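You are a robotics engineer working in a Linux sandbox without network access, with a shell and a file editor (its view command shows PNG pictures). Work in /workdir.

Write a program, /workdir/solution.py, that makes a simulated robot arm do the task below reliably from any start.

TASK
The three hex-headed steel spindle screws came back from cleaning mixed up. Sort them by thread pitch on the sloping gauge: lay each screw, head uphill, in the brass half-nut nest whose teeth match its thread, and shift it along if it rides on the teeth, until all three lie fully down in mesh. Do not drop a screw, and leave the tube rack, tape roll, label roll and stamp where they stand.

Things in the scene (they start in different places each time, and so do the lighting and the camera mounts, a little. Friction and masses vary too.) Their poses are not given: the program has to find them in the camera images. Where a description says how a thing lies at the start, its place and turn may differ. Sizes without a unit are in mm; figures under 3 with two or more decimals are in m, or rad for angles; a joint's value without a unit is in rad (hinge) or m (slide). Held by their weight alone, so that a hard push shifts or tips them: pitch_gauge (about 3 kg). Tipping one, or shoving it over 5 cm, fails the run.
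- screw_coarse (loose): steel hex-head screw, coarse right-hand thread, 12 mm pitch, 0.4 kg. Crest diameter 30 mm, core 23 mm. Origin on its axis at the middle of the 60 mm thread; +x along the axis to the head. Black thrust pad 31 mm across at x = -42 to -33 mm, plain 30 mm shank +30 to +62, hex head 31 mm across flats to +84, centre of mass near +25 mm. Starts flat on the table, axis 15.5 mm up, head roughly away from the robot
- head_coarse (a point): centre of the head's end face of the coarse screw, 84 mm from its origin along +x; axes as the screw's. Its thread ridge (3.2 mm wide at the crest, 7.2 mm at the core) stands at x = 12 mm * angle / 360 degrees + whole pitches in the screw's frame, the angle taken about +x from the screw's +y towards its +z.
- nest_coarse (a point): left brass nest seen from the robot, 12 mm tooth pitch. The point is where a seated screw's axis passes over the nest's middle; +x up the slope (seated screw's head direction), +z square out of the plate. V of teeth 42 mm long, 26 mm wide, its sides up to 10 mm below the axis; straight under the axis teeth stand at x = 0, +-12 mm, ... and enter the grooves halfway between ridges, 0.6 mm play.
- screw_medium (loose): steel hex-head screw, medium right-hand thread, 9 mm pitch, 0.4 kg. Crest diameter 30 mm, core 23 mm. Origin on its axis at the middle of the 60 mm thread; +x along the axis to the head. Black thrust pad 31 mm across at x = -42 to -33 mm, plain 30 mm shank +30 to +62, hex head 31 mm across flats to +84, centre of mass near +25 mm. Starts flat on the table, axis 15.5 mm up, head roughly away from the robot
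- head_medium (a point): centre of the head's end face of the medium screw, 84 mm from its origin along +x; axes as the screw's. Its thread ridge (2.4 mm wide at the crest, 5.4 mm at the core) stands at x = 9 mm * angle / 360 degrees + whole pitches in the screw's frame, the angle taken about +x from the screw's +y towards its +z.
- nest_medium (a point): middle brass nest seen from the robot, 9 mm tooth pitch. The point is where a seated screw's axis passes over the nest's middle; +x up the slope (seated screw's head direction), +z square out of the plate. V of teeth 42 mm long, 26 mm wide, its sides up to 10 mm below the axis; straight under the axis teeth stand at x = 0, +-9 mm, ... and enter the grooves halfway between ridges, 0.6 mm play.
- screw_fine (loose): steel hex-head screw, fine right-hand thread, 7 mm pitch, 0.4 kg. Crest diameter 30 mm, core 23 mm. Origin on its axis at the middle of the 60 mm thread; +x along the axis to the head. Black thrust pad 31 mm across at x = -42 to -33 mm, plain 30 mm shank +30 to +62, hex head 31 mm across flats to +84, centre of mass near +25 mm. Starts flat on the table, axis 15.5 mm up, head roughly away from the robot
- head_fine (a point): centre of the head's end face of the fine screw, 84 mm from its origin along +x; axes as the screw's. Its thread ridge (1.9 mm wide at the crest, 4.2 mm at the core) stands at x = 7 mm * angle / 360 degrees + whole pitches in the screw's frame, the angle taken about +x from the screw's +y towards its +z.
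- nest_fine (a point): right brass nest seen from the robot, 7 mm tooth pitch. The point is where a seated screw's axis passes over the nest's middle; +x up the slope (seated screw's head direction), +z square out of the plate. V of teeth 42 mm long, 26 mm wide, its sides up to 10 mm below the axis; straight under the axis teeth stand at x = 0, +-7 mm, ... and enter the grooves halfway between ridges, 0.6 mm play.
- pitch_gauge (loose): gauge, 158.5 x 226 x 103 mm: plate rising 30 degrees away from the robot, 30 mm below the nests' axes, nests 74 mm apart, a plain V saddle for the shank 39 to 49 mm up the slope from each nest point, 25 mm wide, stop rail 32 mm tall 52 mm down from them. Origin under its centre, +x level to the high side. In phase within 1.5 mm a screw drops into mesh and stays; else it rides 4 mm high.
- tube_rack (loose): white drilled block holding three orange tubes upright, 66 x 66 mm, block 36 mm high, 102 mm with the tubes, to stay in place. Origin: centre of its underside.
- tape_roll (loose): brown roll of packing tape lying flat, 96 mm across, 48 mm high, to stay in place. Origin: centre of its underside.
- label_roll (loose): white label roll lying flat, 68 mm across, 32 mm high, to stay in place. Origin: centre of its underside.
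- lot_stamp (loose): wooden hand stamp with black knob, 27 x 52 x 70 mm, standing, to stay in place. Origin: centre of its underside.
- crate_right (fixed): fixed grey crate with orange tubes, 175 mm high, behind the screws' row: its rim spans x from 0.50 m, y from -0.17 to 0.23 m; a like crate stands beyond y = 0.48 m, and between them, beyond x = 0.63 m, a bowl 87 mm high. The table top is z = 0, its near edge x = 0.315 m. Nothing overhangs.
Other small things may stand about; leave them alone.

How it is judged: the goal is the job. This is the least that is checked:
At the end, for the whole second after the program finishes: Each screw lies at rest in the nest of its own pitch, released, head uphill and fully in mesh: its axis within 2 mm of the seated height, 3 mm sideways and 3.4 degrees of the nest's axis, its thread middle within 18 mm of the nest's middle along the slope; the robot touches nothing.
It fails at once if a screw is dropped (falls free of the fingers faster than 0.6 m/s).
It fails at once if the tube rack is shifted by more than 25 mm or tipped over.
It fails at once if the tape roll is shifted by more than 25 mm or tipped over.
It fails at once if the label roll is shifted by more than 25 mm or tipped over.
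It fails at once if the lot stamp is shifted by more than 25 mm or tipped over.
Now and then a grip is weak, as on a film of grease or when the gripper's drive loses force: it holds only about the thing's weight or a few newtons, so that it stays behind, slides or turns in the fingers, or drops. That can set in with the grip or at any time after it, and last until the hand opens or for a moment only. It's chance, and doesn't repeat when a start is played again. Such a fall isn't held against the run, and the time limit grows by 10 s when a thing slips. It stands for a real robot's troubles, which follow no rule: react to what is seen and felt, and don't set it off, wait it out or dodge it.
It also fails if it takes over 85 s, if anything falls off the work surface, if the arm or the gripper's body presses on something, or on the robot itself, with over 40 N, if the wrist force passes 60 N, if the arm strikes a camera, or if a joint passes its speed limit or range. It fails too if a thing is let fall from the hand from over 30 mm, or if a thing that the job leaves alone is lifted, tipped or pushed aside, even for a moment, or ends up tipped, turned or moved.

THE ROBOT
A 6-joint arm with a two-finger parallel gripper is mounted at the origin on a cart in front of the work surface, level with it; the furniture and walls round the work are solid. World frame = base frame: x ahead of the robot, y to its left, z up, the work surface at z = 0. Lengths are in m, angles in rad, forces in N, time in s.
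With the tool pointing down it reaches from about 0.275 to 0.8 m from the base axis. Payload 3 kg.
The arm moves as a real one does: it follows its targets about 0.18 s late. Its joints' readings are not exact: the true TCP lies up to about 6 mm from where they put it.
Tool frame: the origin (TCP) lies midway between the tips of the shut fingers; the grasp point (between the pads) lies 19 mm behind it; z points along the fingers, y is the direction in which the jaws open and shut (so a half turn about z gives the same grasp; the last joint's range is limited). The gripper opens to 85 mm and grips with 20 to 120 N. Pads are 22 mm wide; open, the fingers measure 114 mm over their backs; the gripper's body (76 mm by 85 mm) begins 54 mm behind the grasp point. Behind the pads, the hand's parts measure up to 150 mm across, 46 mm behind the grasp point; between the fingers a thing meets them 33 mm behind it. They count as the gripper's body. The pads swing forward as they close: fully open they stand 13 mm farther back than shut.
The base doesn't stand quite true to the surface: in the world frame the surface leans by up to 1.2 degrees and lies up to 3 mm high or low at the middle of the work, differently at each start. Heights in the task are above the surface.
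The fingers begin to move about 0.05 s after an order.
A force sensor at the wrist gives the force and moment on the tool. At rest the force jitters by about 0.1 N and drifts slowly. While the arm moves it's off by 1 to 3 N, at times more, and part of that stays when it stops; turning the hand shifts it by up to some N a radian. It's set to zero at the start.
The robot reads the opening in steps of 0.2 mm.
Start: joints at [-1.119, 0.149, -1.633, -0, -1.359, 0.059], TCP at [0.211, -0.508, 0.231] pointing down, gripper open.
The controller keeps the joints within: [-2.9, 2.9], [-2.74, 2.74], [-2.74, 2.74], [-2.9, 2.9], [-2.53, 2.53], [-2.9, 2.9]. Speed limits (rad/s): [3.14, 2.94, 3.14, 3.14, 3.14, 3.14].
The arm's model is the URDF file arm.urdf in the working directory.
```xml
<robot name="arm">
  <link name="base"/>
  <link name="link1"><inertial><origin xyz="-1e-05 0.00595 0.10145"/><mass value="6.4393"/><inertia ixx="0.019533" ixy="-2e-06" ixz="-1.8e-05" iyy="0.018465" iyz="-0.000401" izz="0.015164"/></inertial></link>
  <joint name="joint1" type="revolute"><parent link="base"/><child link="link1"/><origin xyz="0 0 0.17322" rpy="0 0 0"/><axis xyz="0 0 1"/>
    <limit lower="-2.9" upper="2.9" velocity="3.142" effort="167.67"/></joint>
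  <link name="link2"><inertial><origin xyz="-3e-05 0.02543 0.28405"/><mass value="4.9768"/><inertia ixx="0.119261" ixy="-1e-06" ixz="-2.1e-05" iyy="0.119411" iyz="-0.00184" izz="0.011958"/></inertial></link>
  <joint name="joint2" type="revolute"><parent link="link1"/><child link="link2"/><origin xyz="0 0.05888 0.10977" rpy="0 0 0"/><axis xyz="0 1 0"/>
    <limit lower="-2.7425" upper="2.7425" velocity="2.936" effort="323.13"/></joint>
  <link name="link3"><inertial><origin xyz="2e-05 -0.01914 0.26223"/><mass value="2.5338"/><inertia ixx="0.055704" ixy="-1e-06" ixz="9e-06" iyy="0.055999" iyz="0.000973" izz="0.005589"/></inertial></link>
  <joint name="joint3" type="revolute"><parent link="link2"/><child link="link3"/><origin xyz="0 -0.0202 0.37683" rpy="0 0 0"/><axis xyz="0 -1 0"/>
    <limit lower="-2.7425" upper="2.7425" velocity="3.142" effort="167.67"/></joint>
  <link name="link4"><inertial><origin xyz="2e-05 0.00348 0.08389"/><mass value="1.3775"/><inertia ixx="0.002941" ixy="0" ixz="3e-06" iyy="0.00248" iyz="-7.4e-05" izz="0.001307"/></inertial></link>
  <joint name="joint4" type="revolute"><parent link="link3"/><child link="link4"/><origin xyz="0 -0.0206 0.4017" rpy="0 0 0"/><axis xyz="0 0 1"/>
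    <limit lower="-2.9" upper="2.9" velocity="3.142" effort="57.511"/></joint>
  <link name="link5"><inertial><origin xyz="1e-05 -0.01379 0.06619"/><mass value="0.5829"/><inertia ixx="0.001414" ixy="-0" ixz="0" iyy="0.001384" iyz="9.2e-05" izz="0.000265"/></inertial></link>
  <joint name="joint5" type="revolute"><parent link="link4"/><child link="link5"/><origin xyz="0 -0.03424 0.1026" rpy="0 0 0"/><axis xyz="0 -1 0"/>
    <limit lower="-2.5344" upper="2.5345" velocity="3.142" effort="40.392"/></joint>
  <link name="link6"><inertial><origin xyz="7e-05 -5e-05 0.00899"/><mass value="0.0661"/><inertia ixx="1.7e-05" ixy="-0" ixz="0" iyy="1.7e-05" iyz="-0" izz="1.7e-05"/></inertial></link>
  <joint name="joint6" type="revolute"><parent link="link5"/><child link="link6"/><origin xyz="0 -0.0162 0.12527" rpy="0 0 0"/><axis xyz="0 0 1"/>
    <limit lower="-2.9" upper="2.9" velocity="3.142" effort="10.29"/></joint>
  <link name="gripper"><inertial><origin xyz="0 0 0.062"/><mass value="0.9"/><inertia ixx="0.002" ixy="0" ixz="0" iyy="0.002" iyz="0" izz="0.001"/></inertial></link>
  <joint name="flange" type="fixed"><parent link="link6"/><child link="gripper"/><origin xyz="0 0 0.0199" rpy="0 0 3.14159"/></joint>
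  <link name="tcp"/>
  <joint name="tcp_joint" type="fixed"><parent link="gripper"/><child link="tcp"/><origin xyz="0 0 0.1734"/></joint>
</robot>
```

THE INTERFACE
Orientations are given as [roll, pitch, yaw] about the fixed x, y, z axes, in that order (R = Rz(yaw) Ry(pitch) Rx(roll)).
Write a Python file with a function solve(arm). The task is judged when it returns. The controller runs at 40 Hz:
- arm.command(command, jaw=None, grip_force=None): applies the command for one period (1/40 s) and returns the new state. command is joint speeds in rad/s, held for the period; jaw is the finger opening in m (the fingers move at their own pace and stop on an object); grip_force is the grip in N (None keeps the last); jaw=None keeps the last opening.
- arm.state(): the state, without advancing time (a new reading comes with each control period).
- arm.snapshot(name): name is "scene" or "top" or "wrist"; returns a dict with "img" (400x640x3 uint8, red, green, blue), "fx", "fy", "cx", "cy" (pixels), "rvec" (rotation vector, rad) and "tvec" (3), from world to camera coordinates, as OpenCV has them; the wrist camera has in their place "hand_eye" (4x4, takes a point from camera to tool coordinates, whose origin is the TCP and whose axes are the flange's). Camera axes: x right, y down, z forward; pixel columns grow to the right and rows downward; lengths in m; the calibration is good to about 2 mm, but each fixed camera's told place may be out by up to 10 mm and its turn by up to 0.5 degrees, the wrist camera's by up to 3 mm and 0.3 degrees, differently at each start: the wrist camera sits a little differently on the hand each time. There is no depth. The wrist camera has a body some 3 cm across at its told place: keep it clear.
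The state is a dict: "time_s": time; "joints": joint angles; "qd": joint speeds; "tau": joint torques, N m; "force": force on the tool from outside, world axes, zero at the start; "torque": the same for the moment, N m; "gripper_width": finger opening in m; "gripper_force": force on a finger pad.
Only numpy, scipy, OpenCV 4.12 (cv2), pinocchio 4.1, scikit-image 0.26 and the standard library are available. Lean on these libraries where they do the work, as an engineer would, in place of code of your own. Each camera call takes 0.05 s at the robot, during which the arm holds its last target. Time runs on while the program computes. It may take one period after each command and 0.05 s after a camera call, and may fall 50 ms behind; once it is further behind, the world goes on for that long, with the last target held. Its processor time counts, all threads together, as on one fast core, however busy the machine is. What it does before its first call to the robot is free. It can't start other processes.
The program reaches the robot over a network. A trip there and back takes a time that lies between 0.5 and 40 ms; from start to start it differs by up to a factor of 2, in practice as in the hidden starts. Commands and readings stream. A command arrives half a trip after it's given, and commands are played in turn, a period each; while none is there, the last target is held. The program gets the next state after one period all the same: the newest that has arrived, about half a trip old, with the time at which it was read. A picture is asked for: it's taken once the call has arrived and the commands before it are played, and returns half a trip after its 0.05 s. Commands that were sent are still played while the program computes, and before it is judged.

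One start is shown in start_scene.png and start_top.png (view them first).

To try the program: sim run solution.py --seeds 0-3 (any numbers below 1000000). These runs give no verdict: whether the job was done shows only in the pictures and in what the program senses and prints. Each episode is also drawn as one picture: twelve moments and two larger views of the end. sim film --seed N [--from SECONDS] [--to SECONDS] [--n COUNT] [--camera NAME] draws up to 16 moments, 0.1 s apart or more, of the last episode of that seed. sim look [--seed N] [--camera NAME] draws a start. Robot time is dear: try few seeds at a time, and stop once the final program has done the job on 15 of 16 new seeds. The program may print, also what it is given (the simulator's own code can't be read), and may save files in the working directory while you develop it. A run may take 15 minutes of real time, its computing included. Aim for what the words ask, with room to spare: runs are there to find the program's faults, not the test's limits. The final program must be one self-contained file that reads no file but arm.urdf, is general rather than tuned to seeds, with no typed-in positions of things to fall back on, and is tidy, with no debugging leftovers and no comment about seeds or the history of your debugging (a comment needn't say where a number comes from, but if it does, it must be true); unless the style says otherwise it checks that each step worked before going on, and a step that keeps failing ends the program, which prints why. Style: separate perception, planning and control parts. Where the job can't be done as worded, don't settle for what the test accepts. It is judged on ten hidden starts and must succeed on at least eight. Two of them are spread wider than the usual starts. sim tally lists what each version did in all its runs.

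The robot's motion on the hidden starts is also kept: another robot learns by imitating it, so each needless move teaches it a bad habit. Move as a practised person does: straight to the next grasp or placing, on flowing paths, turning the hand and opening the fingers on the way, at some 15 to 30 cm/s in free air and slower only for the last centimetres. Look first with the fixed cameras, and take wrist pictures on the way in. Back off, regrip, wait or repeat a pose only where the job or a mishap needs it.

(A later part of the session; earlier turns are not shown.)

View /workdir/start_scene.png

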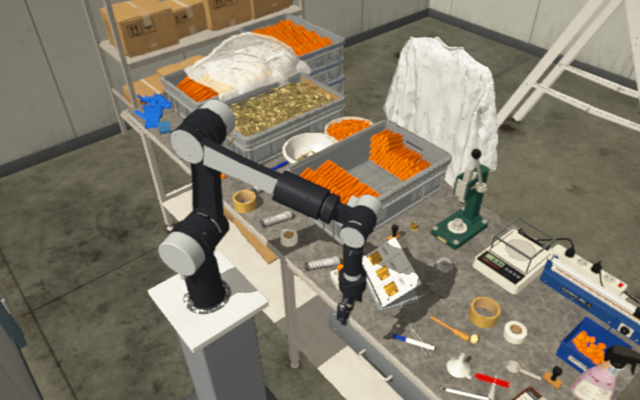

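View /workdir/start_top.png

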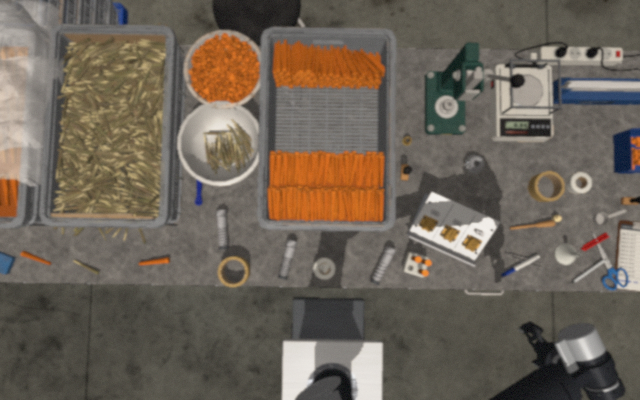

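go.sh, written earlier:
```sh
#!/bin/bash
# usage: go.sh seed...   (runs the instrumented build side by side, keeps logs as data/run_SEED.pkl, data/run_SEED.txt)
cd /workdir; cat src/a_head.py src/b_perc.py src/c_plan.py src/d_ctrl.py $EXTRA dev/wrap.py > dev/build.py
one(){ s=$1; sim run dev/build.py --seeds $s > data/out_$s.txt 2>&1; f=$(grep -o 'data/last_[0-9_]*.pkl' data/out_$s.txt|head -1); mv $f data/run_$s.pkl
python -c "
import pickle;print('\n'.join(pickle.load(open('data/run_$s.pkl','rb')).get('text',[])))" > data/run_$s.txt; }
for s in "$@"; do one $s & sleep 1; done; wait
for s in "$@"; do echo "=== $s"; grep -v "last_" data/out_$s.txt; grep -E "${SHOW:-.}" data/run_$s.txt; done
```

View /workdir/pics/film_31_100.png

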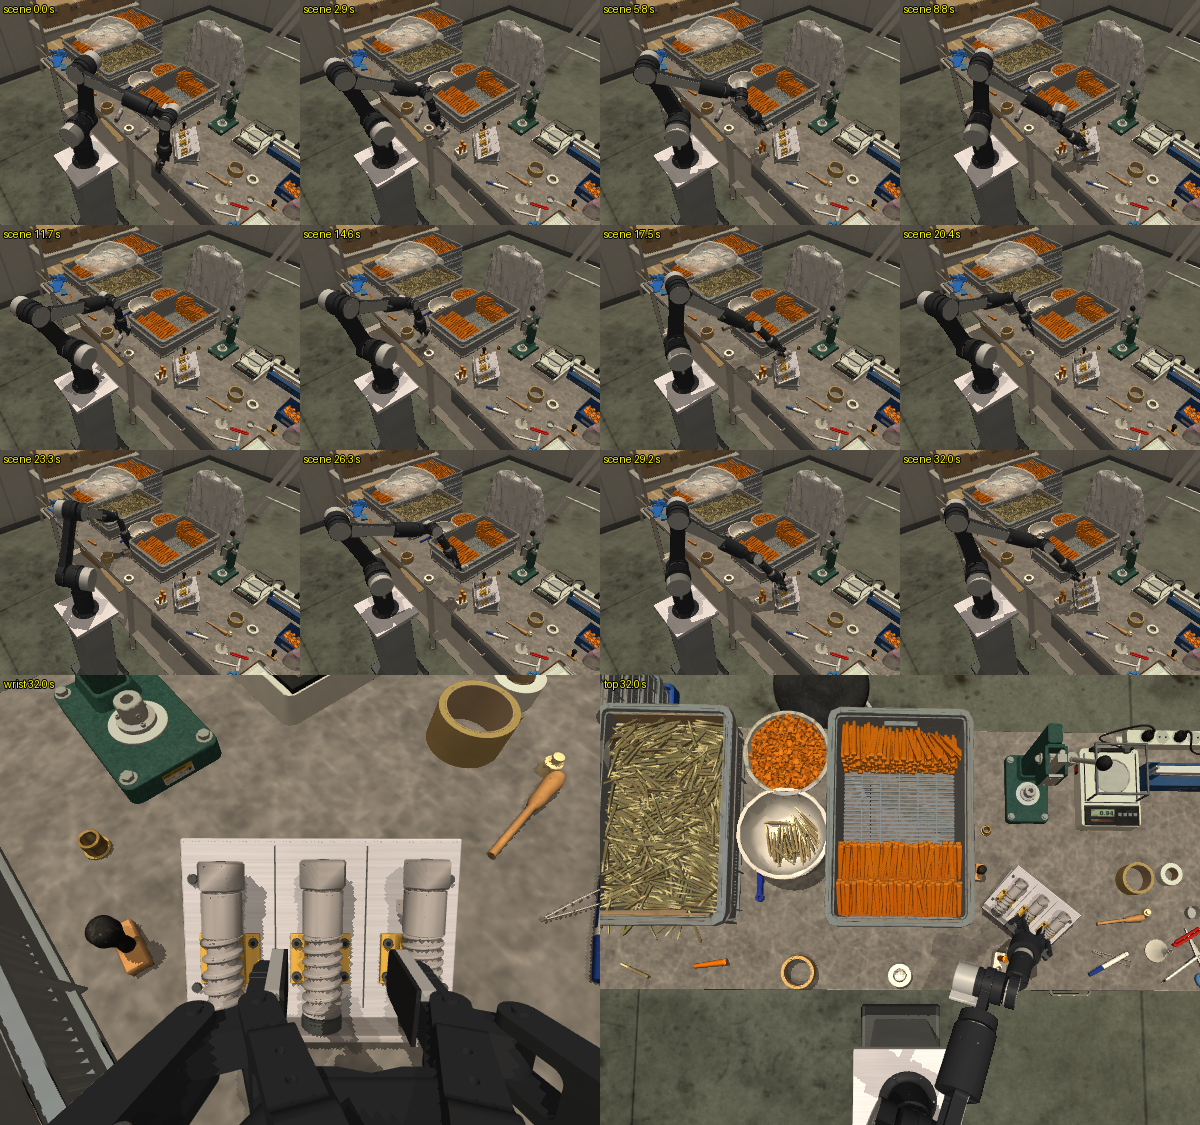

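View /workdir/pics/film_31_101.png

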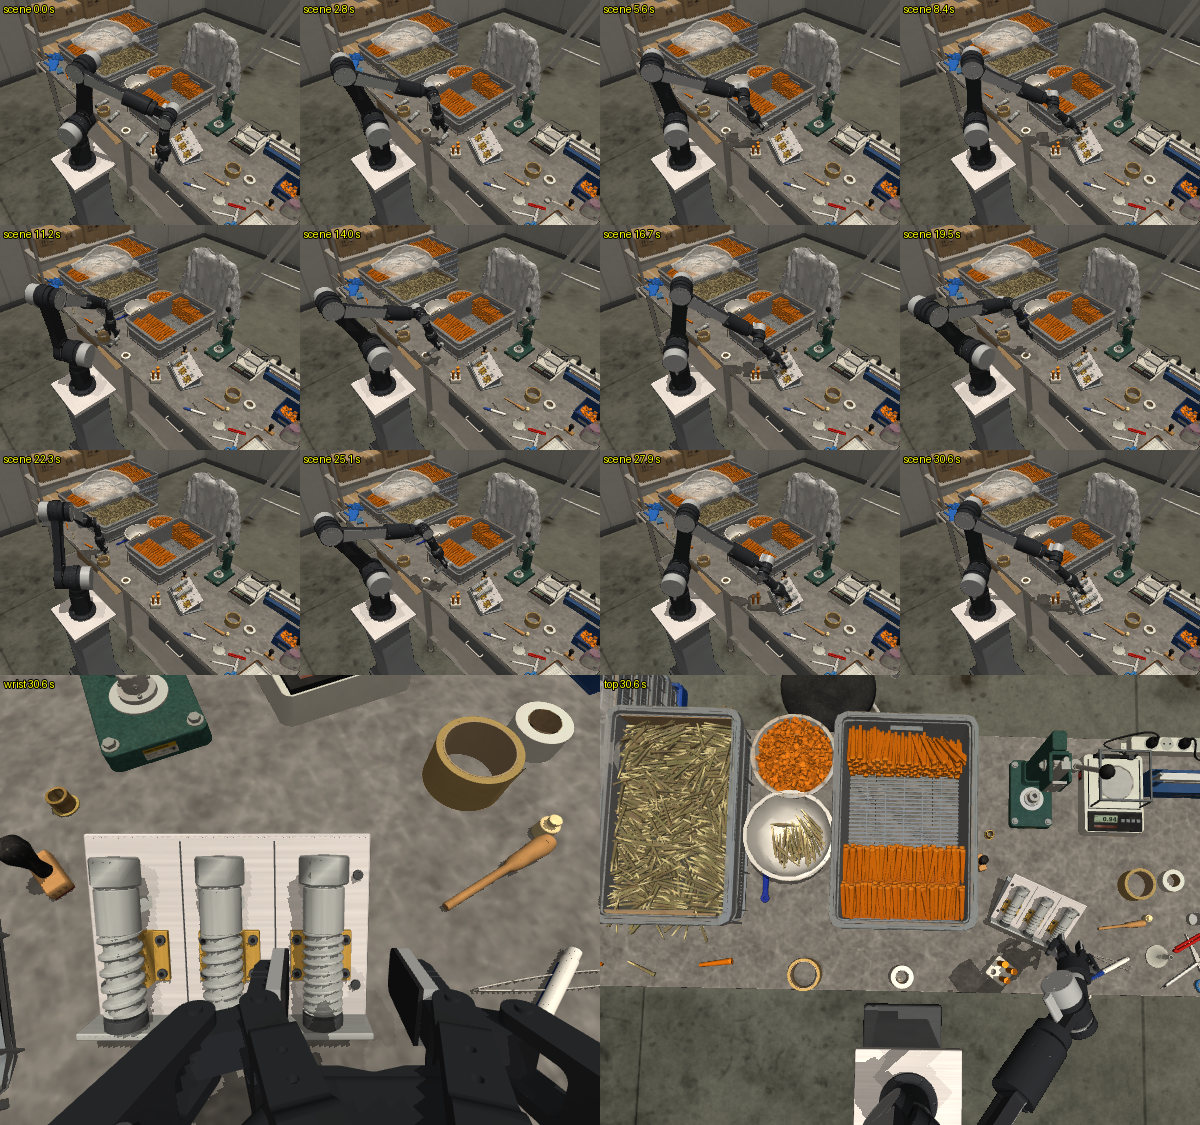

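```bash
cd /workdir && for s in 102-103 104-105 106-107; do sim run solution.py --seeds $s | tee data/final_$s.txt; grep -q Stopped data/final_$s.txt && break; done; sim tally | tail -3
```

```text
seed 102: ran (32.45 s, 0.37 s of it while the program computed)
  peaks (forces smoothed over 0.04 s; joint_speed as a share of its limit): {'wrist_N': 31.71, 'joint_speed': 0.38}
  printed:
    7.8 s: the screw of 9 mm pitch lies in mesh.
    11.5 s: the grip went weak.
    11.8 s: the screw slipped out of the fingers.
    19.5 s: the screw of 12 mm pitch lies in mesh.
    30.6 s: the screw of 7 mm pitch lies in mesh.
seed 103: ran (21.06 s, 0.57 s of it while the program computed)
  peaks (forces smoothed over 0.04 s; joint_speed as a share of its limit): {'wrist_N': 26.82, 'joint_speed': 0.35}
  printed:
    4.6 s: the screw has turned in the fingers.
    8.4 s: the wrist camera did not find the screw.
    11.4 s: the wrist camera did not find the screw.
    16.1 s: the screw has turned in the fingers.
    19.6 s: the wrist camera did not find the screw.
    Stopped: 5 tries with one screw failed, the last because the wrist camera did not find the screw.
seed 102 drawn, picture: /workdir/pics/film_33_102.png
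seed 103 drawn, picture: /workdir/pics/film_33_103.png
2 run
version 18, dev/build.py: 1 runs, on seeds 14; peak wrist force 25 N, highest fall 0 mm, largest shift of a thing to be left alone 0 mm
version 19, dev/build.py: 4 runs, on seeds 0,10,21,31; peak wrist force 12 N, highest fall 0 mm, largest shift of a thing to be left alone 0 mm
version 20, solution.py as it stands: 4 runs, on seeds 100-103; peak wrist force 32 N, highest fall 0 mm, largest shift of a thing to be left alone 0 mm
```

View /workdir/pics/film_33_103.png

```bash
cd /workdir && cat dev/go.sh; cat dev/show.py; cat dev/log.py; ls dev; cat dev/dbg*.py 2>/dev/null
```

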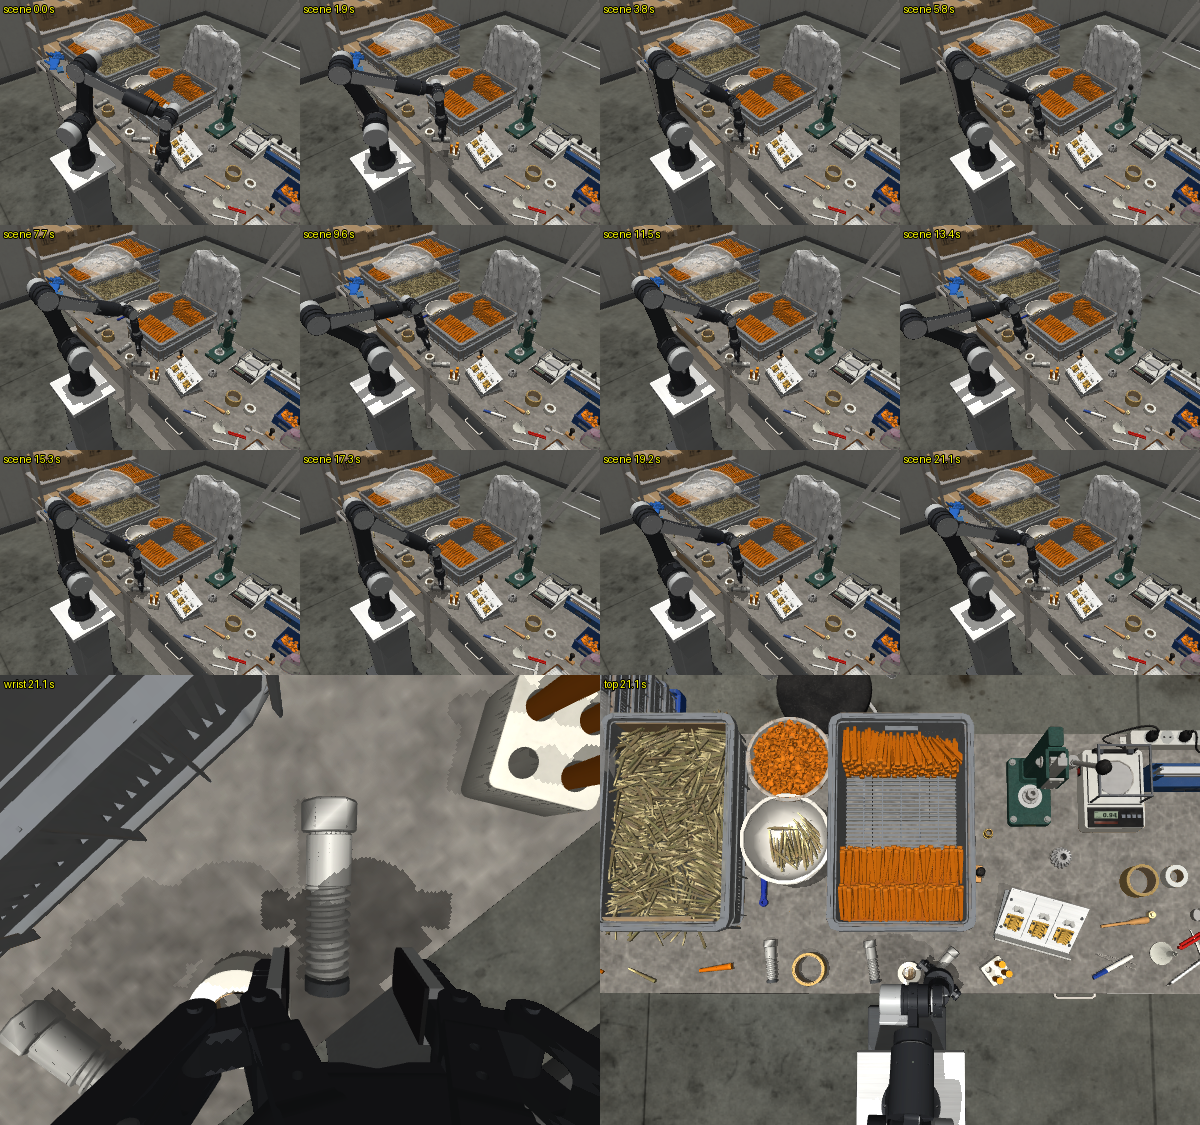

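```text
#!/bin/bash
# usage: go.sh seed...   (runs the instrumented build side by side, keeps logs as data/run_SEED.pkl, data/run_SEED.txt)
cd /workdir; cat src/a_head.py src/b_perc.py src/c_plan.py src/d_ctrl.py $EXTRA dev/wrap.py > dev/build.py
one(){ s=$1; sim run dev/build.py --seeds $s > data/out_$s.txt 2>&1; f=$(grep -o 'data/last_[0-9_]*.pkl' data/out_$s.txt|head -1); mv $f data/run_$s.pkl
python -c "
import pickle;print('\n'.join(pickle.load(open('data/run_$s.pkl','rb')).get('text',[])))" > data/run_$s.txt; }
for s in "$@"; do one $s & sleep 1; done; wait
for s in "$@"; do echo "=== $s"; grep -v "last_" data/out_$s.txt; grep -E "${SHOW:-.}" data/run_$s.txt; done
import pickle,sys
def DBG(*a): pass
exec(open("src/a_head.py").read()+open("src/b_perc.py").read())
def show(seeds,kinds=("screw","gauge"),cols=6,z=2.0,box=(220,60,440,360),sel=None):
    ims=[]
    for seed in seeds:
        L=pickle.load(open(f"data/run_{seed}.pkl","rb")); by={}
        for e in L['events']:
            if e[0] in kinds: by.setdefault(e[2],[]).append(e)
        for n,(i,es) in enumerate(by.items()):
            if sel and n not in sel: continue
            im=cv2.resize(L['shots'][i]['img'][...,::-1],None,fx=z,fy=z,interpolation=cv2.INTER_CUBIC)
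            for e in es:
                v=View(L['shots'][i],e[3],L['shots'][i]['w']); v.pose=e[7]; v.from_world=inverse(e[7])
                for p in (v.project(apply(e[4],e[5][:,:3]))+.5)*z-.5: cv2.circle(im,tuple(np.round(p*16).astype(int)),14,(0,0,255) if e[0]=='screw' else(255,0,0),-1,cv2.LINE_AA,4)
            im=im[int(box[1]*z):int(box[3]*z),int(box[0]*z):int(box[2]*z)].copy(); cv2.putText(im,"%s %.1f"%(seed,es[0][1]),(5,20),0,.6,(0,255,0),2); ims.append(im)
    while len(ims)%cols and len(ims)>cols: ims.append(ims[0]*0)
    cv2.imwrite("data/r.png",np.vstack([np.hstack(ims[i:i+cols]) for i in range(0,len(ims),cols)]))
if __name__=="__main__": eval(sys.argv[1])
import pickle,sys,numpy as np
sys.path.insert(0,'dev'); from pl import fk
np.set_printoptions(linewidth=200,suppress=True,precision=2,floatmode='fixed')
L=pickle.load(open(f"data/run_{sys.argv[1]}.pkl","rb"))['states']; a,b,k=map(float,sys.argv[2:5])
for i,l in enumerate(L):
    if a<=l['time_s']<=b and i%k==0:
        T=fk(l['joints']); v=np.linalg.norm(fk(l['joints']+l['qd']*.01)[:3,3]-T[:3,3])*100
        print("%.3f"%l['time_s'],(T[:3,3]*1e3).round(1),"v=%.3f"%v,l['force'],l['torque']@T[:3,:3],"%.1f %.1f"%(l['gripper_width']*1e3,l['gripper_force']))
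build.py
ed.py
fit.py
go.sh
injA.py
injB.py
injC.py
log.py
make.sh
path.py
pl.py
probe0.py
probe1.py
probe2.py
probe3.py
prof.py
rect.py
reg.py
show.py
t10.py
t11.py
t12.py
t13.py
t14.py
t15.py
t16.py
t17.py
t18.py
t19.py
t2.py
t3.py
t4.py
t5.py
t6.py
t7.py
t8.py
t9.py
t_plan.py
t_screw.py
timing.py
top.py
top2.py
track.py
wrap.py
```

```bash
cd /workdir && cat dev/wrap.py; dev/go.sh 103 102
```

```text


# ---------------- development wrapper ----------------
import pickle, time, traceback
_LOG=dict(states=[],shots=[],events=[]); _ARM=[None]
def _p(T): return "[%6.1f %6.1f %6.1f | %5.1f %5.1f %5.1f]"%(*(T[:3,3]*1e3),*(pin.rpy.matrixToRpy(T[:3,:3])/DEG))
def _w(w): return " ".join("%d:%.2f@%.2f"%(round(k*1e3),abs(a),np.angle(a)/2/np.pi*k*1e3) for k,a in w.items())
def DBG(k,*a):
    t=_LOG['states'][-1]['time_s'] if _LOG['states'] else 0
    if k in("gauge","screw"): _LOG['events'].append((k,t,len(_LOG['shots'])-1,a[0].tool,a[1],a[2],a[3],a[0].pose)); m="%s n=%d m=%.2f"%(_p(a[1]),len(a[2]),a[3])
    elif k=="extra": _LOG['events'].append((k,t,len(_LOG['shots'])-1,a[0].tool,a[1])); return
    elif k in("cand","strain"): return
    elif k=="room": _LOG['room']=a[0]; return
    elif k=="try": _LOG['tries']=_LOG.get('tries',0)+1; return
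    elif k=="route": m="%d %.3f %s"%(_LOG.pop('tries'),_LOG['spare'],a[1])
    elif k=="spare": _LOG['spare']=a[0]; return
    elif k=="grasp": g=a[0]; m="None" if g is None else "x=%.0f lean=%.0f roll=%.0f d=%.1f w=%.0f room=%.1f cost=%.1f"%(g.along/MM,g.lean/DEG,g.roll/DEG,g.depth/MM,g.opening/MM,_LOG['room']/MM,a[1])
    elif k=="roll": m="%.0f room=%.1f"%(a[0]/DEG,a[1]/MM)
    elif k=="waves": m=_w(a[0])
    elif k=="held": m=_p(a[0])
    elif k=="grip": m="w=%.1f f=%.0f F=%s %s"%(a[0]['gripper_width']/MM,a[0]['gripper_force'],a[0]['force'].round(1),_p(a[1]))
    elif k=="seat": m="h=%.1f at %s wanted %s"%(a[0]/MM,_p(a[1]),_p(a[2]))
    elif k=="check": m="%s p=%.0f ridge=%.2f wave=%.2f e=%.2f ends=%.2f"%(_p(a[0]),a[1].pitch/MM,a[1].ridge/MM,abs(a[2]),a[3]/MM,a[4]/MM); _LOG['events'].append((k,t,a[0],a[1].pitch,a[1].ridge,a[2]))
    elif k=="survey": m=" ".join(_p(p) for p in a[0])+" G"+_p(a[1])
    else: m=" ".join("%.3f"%x if isinstance(x,float) else str(x) for x in a)
    _LOG.setdefault('text',[]).append("%6.2f %5.2f %-6s %s"%(t,time.process_time(),k,m))
class _Rec:
    def __init__(s,a): s.a=a
    def state(s): return s.a.state()
    def command(s,c,jaw=None,grip_force=None):
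        if 'HOOK' in globals(): jaw=HOOK(jaw,_LOG['states'][-1] if _LOG['states'] else None)
        st=s.a.command(c,jaw,grip_force); _LOG['states'].append(dict(st,cmd=np.array(c),jaw=jaw)); return st
    def snapshot(s,n):
        r=s.a.snapshot(n); _LOG['shots'].append(dict(r,name=n,t=s.a.state()['time_s'],w=s.a.state()['gripper_width'])); return r
_solve=solve
def solve(arm):
    try: _solve(_Rec(arm))
    except BaseException: traceback.print_exc(file=__import__('sys').stdout); raise
    finally:
        _f="data/last_%d_%d.pkl"%(time.time()*1e3,int(_LOG['shots'][0]['img'].sum())); pickle.dump(_LOG,open(_f,"wb")); print(_f)
=== 103
seed 103: ran (18.31 s, 0.82 s of it while the program computed)
  peaks (forces smoothed over 0.04 s; joint_speed as a share of its limit): {'wrist_N': 1.8, 'joint_speed': 0.39}
  printed:
    2.4 s: the wrist camera did not find the screw.
    6.7 s: the wrist camera did not find the screw.
    10.9 s: the wrist camera did not find the screw.
    13.8 s: the wrist camera did not find the screw.
    16.8 s: the wrist camera did not find the screw.
    Stopped: 5 tries with one screw failed, the last because the wrist camera did not find the screw.
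seed 103 drawn, picture: /workdir/pics/film_34_103.png
1 run
  0.00  1.55 calib  [0.20654419 1.25339463 1.58774785] 1.000
  0.00  1.59 calib  [ 2.67030302e+00  1.56971727e+01 -6.92115891e-03] 0.980
  0.00  2.23 survey [ 394.4  412.8   15.5 |  -0.0   0.0   5.9] [ 394.1  112.4   15.5 |  -0.0   0.0   9.9] [ 388.2  -73.9   15.5 |   0.0  -0.0 -40.7] G[ 500.7 -360.1   70.0 |   0.0 -30.0 -15.5]
  0.00  2.25 grasp  x=35 lean=8 roll=0 d=8.0 w=46 room=20.4 cost=0.0
  0.00  2.27 grasp  x=35 lean=12 roll=0 d=8.0 w=46 room=13.2 cost=0.5
  0.00  2.28 grasp  x=35 lean=8 roll=0 d=8.0 w=46 room=13.5 cost=0.0
  0.00  2.29 grasp  x=35 lean=8 roll=0 d=8.0 w=46 room=13.5 cost=0.0
  0.00  2.30 route  1 0.032 [[328.0, -191.0, 164.0], [376.0, -63.0, 137.0], [416.0, -97.0, 8.0]]
  2.31  2.61 screw  [ 382.6  -75.4    7.3 |  -0.0   0.1 -40.9] n=71 m=0.66
  2.31  2.62 screw  [ 382.7  -75.4    7.4 |   0.0   0.1 -41.0] n=70 m=0.66
  2.31  2.64 screw  [ 382.7  -75.4    7.4 |  -0.0   0.1 -40.9] n=73 m=0.66
  2.59  2.66 route  1 0.087 [[386.0, -72.0, 120.0], [340.0, -64.0, 160.0], [295.0, -56.0, 200.0]]
  3.79  3.38 found  [0.43890974 0.56611108 0.01549956] -24.850 False
  3.79  3.52 grasp  x=30 lean=26 roll=8 d=5.8 w=46 room=11.1 cost=12.5
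  3.79  3.54 route  2 0.040 [[312.0, 70.0, 183.0], [340.0, 280.0, 156.0], [381.0, 577.0, 117.0], [469.0, 553.0, 10.0]]
  6.64  3.72 screw  [ 441.2  569.0    5.0 |  -0.0   0.0 -18.3] n=67 m=0.21
  6.64  3.73 screw  [ 440.7  563.3   21.9 |  -0.0  -0.0 -17.7] n=67 m=0.22
  6.64  3.73 screw  [ 441.5  570.5    5.5 |  -0.0  -0.0 -19.5] n=66 m=0.26
  6.85  3.75 route  2 0.091 [[393.0, 572.0, 116.0], [219.0, 309.0, 183.0], [176.0, 243.0, 200.0]]
  9.28  4.23 found  [0.32088655 0.03352249 0.01550018] -7.624 False
  9.28  4.32 grasp  x=-14 lean=8 roll=0 d=8.0 w=46 room=30.6 cost=17.9
  9.28  4.33 route  1 0.051 [[192.0, 203.0, 187.0], [240.0, 82.0, 150.0], [256.0, 42.0, 137.0], [308.0, 35.0, 8.0]]
 10.81  4.42 screw  [ 302.1   23.7   31.8 |   0.0  -0.0  -2.2] n=77 m=0.23
 10.81  4.43 screw  [ 302.6   28.7    9.7 |   0.0   0.0 -16.4] n=77 m=0.16
 10.81  4.43 screw  [ 301.0   14.4   12.4 |  -0.0   0.0  -9.6] n=77 m=0.22
 11.07  4.44 route  1 0.121 [[270.0, 40.0, 120.0], [297.0, 43.0, 200.0]]
 12.07  4.86 found  [ 0.4355385  -0.24597783  0.01550025] -12.503 False
 12.07  4.93 grasp  x=30 lean=3 roll=-8 d=8.0 w=46 room=7.0 cost=9.3
 12.07  4.94 route  2 -0.001 [[323.0, -11.0, 188.0], [403.0, -190.0, 152.0], [429.0, -227.0, 140.0], [465.0, -254.0, 8.0]]
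 13.72  5.06 screw  [ 448.9 -246.1    5.1 |   0.0   0.0 -18.5] n=75 m=0.29
 13.72  5.07 screw  [ 430.7 -282.5   20.4 |  -0.0   0.0  -3.7] n=75 m=0.25
 13.72  5.08 screw  [ 430.5 -274.7   13.8 |   0.0  -0.1 -12.8] n=75 m=0.20
 13.96  5.10 route  1 0.030 [[440.0, -232.0, 120.0], [329.0, -175.0, 170.0], [265.0, -141.0, 200.0]]
 15.46  5.52 found  [ 0.42702925 -0.29732183  0.01550097] -21.892 False
 15.46  5.58 grasp  x=30 lean=8 roll=0 d=8.0 w=46 room=4.3 cost=13.9
 15.46  5.61 route  8 -0.003 [[322.0, -200.0, 175.0], [407.0, -289.0, 137.0], [456.0, -309.0, 8.0]]
 16.77  5.74 screw  [ 463.5 -290.8   21.0 |  -0.0   0.0 -33.6] n=77 m=0.21
 16.77  5.75 screw  [ 462.7 -311.4   -0.1 |  -0.0   0.0 -23.3] n=77 m=0.27
 16.77  5.76 screw  [ 461.2 -293.1   23.1 |  -0.0   0.0 -30.8] n=77 m=0.16
=== 102
seed 102: ran (28.99 s, 0.22 s of it while the program computed)
  peaks (forces smoothed over 0.04 s; joint_speed as a share of its limit): {'wrist_N': 9.9, 'joint_speed': 0.38}
  printed:
    7.7 s: the screw of 9 mm pitch lies in mesh.
    16.0 s: the screw of 12 mm pitch lies in mesh.
    27.1 s: the screw of 7 mm pitch lies in mesh.
seed 102 drawn, picture: /workdir/pics/film_35_102.png
1 run
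  0.00  1.33 calib  [ 2.59387552 -0.47746347  4.08176814] 0.986
  0.00  1.36 calib  [ 1.23565223e+01  3.29961342e+00 -1.06002024e-03] 1.000
  0.00  1.96 survey [ 398.2  107.7   15.5 |  -0.0  -0.0  -0.1] [ 433.7  431.6   15.5 |   0.0  -0.0  30.9] [ 384.4 -145.5   15.5 |   0.0  -0.0 -23.4] G[ 495.8 -334.5   70.0 |   0.0 -30.0 -31.6]
  0.00  1.99 grasp  x=30 lean=12 roll=0 d=8.0 w=46 room=12.7 cost=1.7
  0.00  2.07 grasp  x=30 lean=16 roll=-8 d=7.3 w=46 room=15.3 cost=3.6
  0.00  2.08 grasp  x=35 lean=8 roll=4 d=8.0 w=46 room=13.1 cost=0.3
  0.00  2.10 grasp  x=35 lean=8 roll=4 d=8.0 w=46 room=13.1 cost=0.3
  0.00  2.12 route  1 0.026 [[333.0, -224.0, 157.0], [366.0, -147.0, 137.0], [418.0, -159.0, 8.0]]
  2.08  2.26 screw  [ 381.4 -144.4    8.6 |   0.0  -0.1 -24.2] n=69 m=1.00
  2.08  2.27 waves  12:0.02@-0.69 9:0.62@-0.14 7:0.04@3.36
  2.08  2.28 grasp  x=35 lean=8 roll=0 d=8.0 w=46 room=14.9 cost=0.0
  2.08  2.29 route  1 0.032 [[389.0, -148.0, 70.0], [414.0, -159.0, 1.0]]
  2.52  2.34 screw  [ 381.2 -145.2    9.1 |   0.0  -0.1 -24.1] n=77 m=1.00
  2.52  2.34 waves  12:0.04@-3.80 9:0.62@-0.14 7:0.03@3.18
  3.77  2.39 grip   w=27.7 f=59 F=[-0.1  0.5 -1.2] [ -34.2    0.7  -11.2 | 180.0  -8.0   0.1]
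  3.77  2.39 roll   0 room=24.5
  3.77  2.40 roll   4 room=22.5
  3.77  2.44 route  12 0.004 [[414.0, -160.0, 74.0], [428.0, -193.0, 144.0], [510.0, -343.0, 161.0], [510.0, -343.0, 96.0], [517.0, -348.0, 82.0]]
  4.19  2.51 screw  [ 379.1 -145.6   31.9 |  -0.1   0.3 -24.0] n=58 m=0.71
  4.19  2.51 held   [ -35.1    0.2  -11.4 | -180.0  -8.0  -0.1]
  5.23  2.59 screw  [ 460.8 -291.9  149.8 |   2.9 -24.6 -29.4] n=56 m=0.91
  5.23  2.59 held   [ -34.3    0.2  -11.2 | -180.0  -8.1  -0.1]
  5.23  2.66 gauge  [ 492.1 -333.6   69.5 |   0.9 -29.3 -32.0] n=275 m=0.93
  5.90  2.91 screw  [ 481.1 -327.5   90.8 |   4.8 -29.3 -31.7] n=56 m=0.88
  5.90  2.91 held   [ -34.3    0.3  -11.2 | -180.0  -8.1  -0.2]
  5.90  2.92 gauge  [ 492.9 -333.4   70.2 |   0.9 -29.2 -32.0] n=200 m=0.93
  6.93  2.98 lower  0.535 0.647 12.685
  7.63  3.03 gauge  [ 492.9 -333.6   69.5 |   0.9 -29.1 -32.0] n=226 m=0.94
  7.63  3.05 screw  [ 490.8 -332.5   68.3 |   4.4 -29.2 -31.8] n=70 m=0.93
  7.63  3.05 check  [  -2.7   -0.1    0.1 |   3.5  -0.0   0.2] p=9 ridge=0.00 wave=0.34 e=-1.28 ends=-0.50
  7.63  3.08 grasp  x=30 lean=12 roll=0 d=8.0 w=46 room=15.8 cost=1.4
  7.63  3.09 route  1 0.028 [[476.0, -324.0, 172.0], [423.0, -190.0, 158.0], [387.0, 22.0, 136.0], [365.0, 108.0, 127.0], [427.0, 108.0, 1.0]]
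  9.55  3.25 screw  [ 395.7  103.9   11.1 |   0.0   0.0  -0.6] n=72 m=1.00
  9.55  3.25 waves  12:0.62@0.19 9:0.02@2.14 7:0.02@0.62
  9.55  3.27 grasp  x=30 lean=12 roll=0 d=8.0 w=46 room=15.0 cost=1.4
  9.55  3.29 route  1 0.025 [[394.0, 104.0, 71.0], [427.0, 104.0, 3.0]]
  9.92  3.33 screw  [ 395.3  103.5   12.7 |   0.0   0.0  -0.4] n=77 m=1.00
  9.92  3.33 waves  12:0.61@0.05 9:0.03@0.83 7:0.03@1.01
 11.18  3.38 grip   w=27.3 f=59 F=[-0.1  0.1 -0.7] [ -29.1    0.2  -12.4 | 180.0 -12.0  -0.0]
 11.18  3.40 roll   -4 room=4.9
 11.18  3.41 roll   8 room=19.0
 11.18  3.49 route  7 0.005 [[427.0, 103.0, 78.0], [398.0, 27.0, 117.0], [398.0, -190.0, 146.0], [545.0, -278.0, 166.0], [545.0, -278.0, 101.0], [552.0, -282.0, 86.0]]
 11.60  3.62 screw  [ 394.4  101.2   35.5 |  -0.5   0.3  -0.2] n=60 m=0.63
 11.60  3.63 screw  [ 395.1  100.9   35.5 |  -0.4   0.3  -0.1] n=45 m=1.00
 11.60  3.63 held   [ -28.8    0.2  -12.4 | -180.0 -12.0  -0.1]
 13.42  3.76 screw  [ 483.8 -244.9  154.6 |   8.3 -24.8 -30.0] n=62 m=0.87
 13.42  3.76 held   [ -28.8    0.2  -12.2 | -180.0 -12.1  -0.0]
 13.42  3.77 gauge  [ 491.9 -333.5   70.1 |   1.1 -29.0 -32.0] n=248 m=0.93
 14.11  3.84 screw  [ 518.7 -263.5   92.3 |   8.9 -28.9 -31.3] n=62 m=0.95
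 14.11  3.84 held   [ -28.8    0.3  -12.1 | -179.9 -12.2  -0.1]
 14.11  3.85 gauge  [ 492.6 -333.7   69.6 |   1.2 -29.2 -32.0] n=118 m=0.93
 15.28  3.93 lower  -0.306 0.669 11.637
 15.97  3.99 gauge  [ 492.8 -333.7   69.7 |   1.1 -29.1 -32.2] n=241 m=0.88
 15.97  4.01 screw  [ 529.1 -269.6   69.3 |   9.1 -29.1 -31.9] n=70 m=0.94
 15.97  4.01 check  [  -3.3   -0.3   -0.0 |   8.2  -0.0   0.3] p=12 ridge=0.00 wave=0.49 e=-0.69 ends=-0.52
 15.97  4.08 grasp  x=35 lean=16 roll=-8 d=7.3 w=46 room=13.8 cost=2.6
 15.97  4.10 route  1 0.019 [[510.0, -259.0, 170.0], [423.0, -190.0, 161.0], [419.0, 280.0, 135.0], [394.0, 424.0, 126.0], [463.0, 446.0, 6.0]]
 18.92  4.37 screw  [ 434.4  421.7   16.4 |  -0.0   0.0  29.9] n=71 m=1.00
 18.92  4.38 waves  12:0.04@1.07 9:0.04@4.21 7:0.62@0.45
 18.92  4.43 grasp  x=35 lean=12 roll=12 d=6.5 w=46 room=15.8 cost=2.5
 18.92  4.45 route  1 0.037 [[444.0, 412.0, 76.0], [465.0, 441.0, 10.0]]
 19.52  4.53 screw  [ 433.8  424.4   15.4 |  -0.0   0.0  30.2] n=77 m=1.00
 19.52  4.54 waves  12:0.03@-0.38 9:0.05@-3.34 7:0.61@0.07
 20.79  4.61 grip   w=27.5 f=59 F=[-0.2 -0.1 -0.4] [ -34.4   -0.2  -12.3 | 168.0 -12.0  -0.0]
 20.79  4.61 roll   0 room=20.8
 20.79  4.62 roll   4 room=22.0
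 20.79  4.94 route  22 0.007 [[459.0, 423.0, 79.0], [423.0, 280.0, 210.0], [423.0, -190.0, 210.0], [471.0, -408.0, 168.0], [471.0, -408.0, 103.0], [478.0, -412.0, 88.0]]
 21.27  5.00 screw  [ 428.7  421.7   38.4 |   0.3   0.1  30.5] n=56 m=0.57
 21.27  5.03 screw  [ 429.2  422.3   38.6 |   0.3   0.1  30.5] n=41 m=1.00
 21.27  5.03 held   [ -34.1    0.0  -12.3 | 168.0 -12.0   0.0]
 24.63  5.20 screw  [ 435.1 -348.6  163.0 |  -6.5 -25.9 -28.8] n=57 m=0.81
 24.63  5.20 held   [ -34.0    0.0  -12.3 | 168.1 -12.0   0.0]
 24.63  5.20 gauge  [ 493.0 -331.1   70.6 |   1.2 -29.1 -32.1] n=126 m=0.98
 25.32  5.28 screw  [ 448.2 -384.0   92.8 |  -6.7 -29.3 -31.5] n=57 m=0.95
 25.32  5.28 held   [ -34.0   -0.2  -12.3 | 168.1 -12.0   0.1]
 25.32  5.29 gauge  [ 494.5 -333.0   70.5 |   1.1 -29.1 -32.3] n=157 m=0.95
 26.38  5.37 lower  0.547 0.544 12.374
 27.08  5.44 gauge  [ 494.6 -333.0   70.5 |   0.9 -29.1 -32.2] n=180 m=0.97
 27.08  5.47 screw  [ 453.8 -394.3   68.5 |  -6.9 -29.2 -32.5] n=70 m=0.91
 27.08  5.47 check  [  -2.6    0.4    0.3 |  -7.9  -0.0  -0.2] p=7 ridge=0.00 wave=0.39 e=-1.21 ends=-0.68
```

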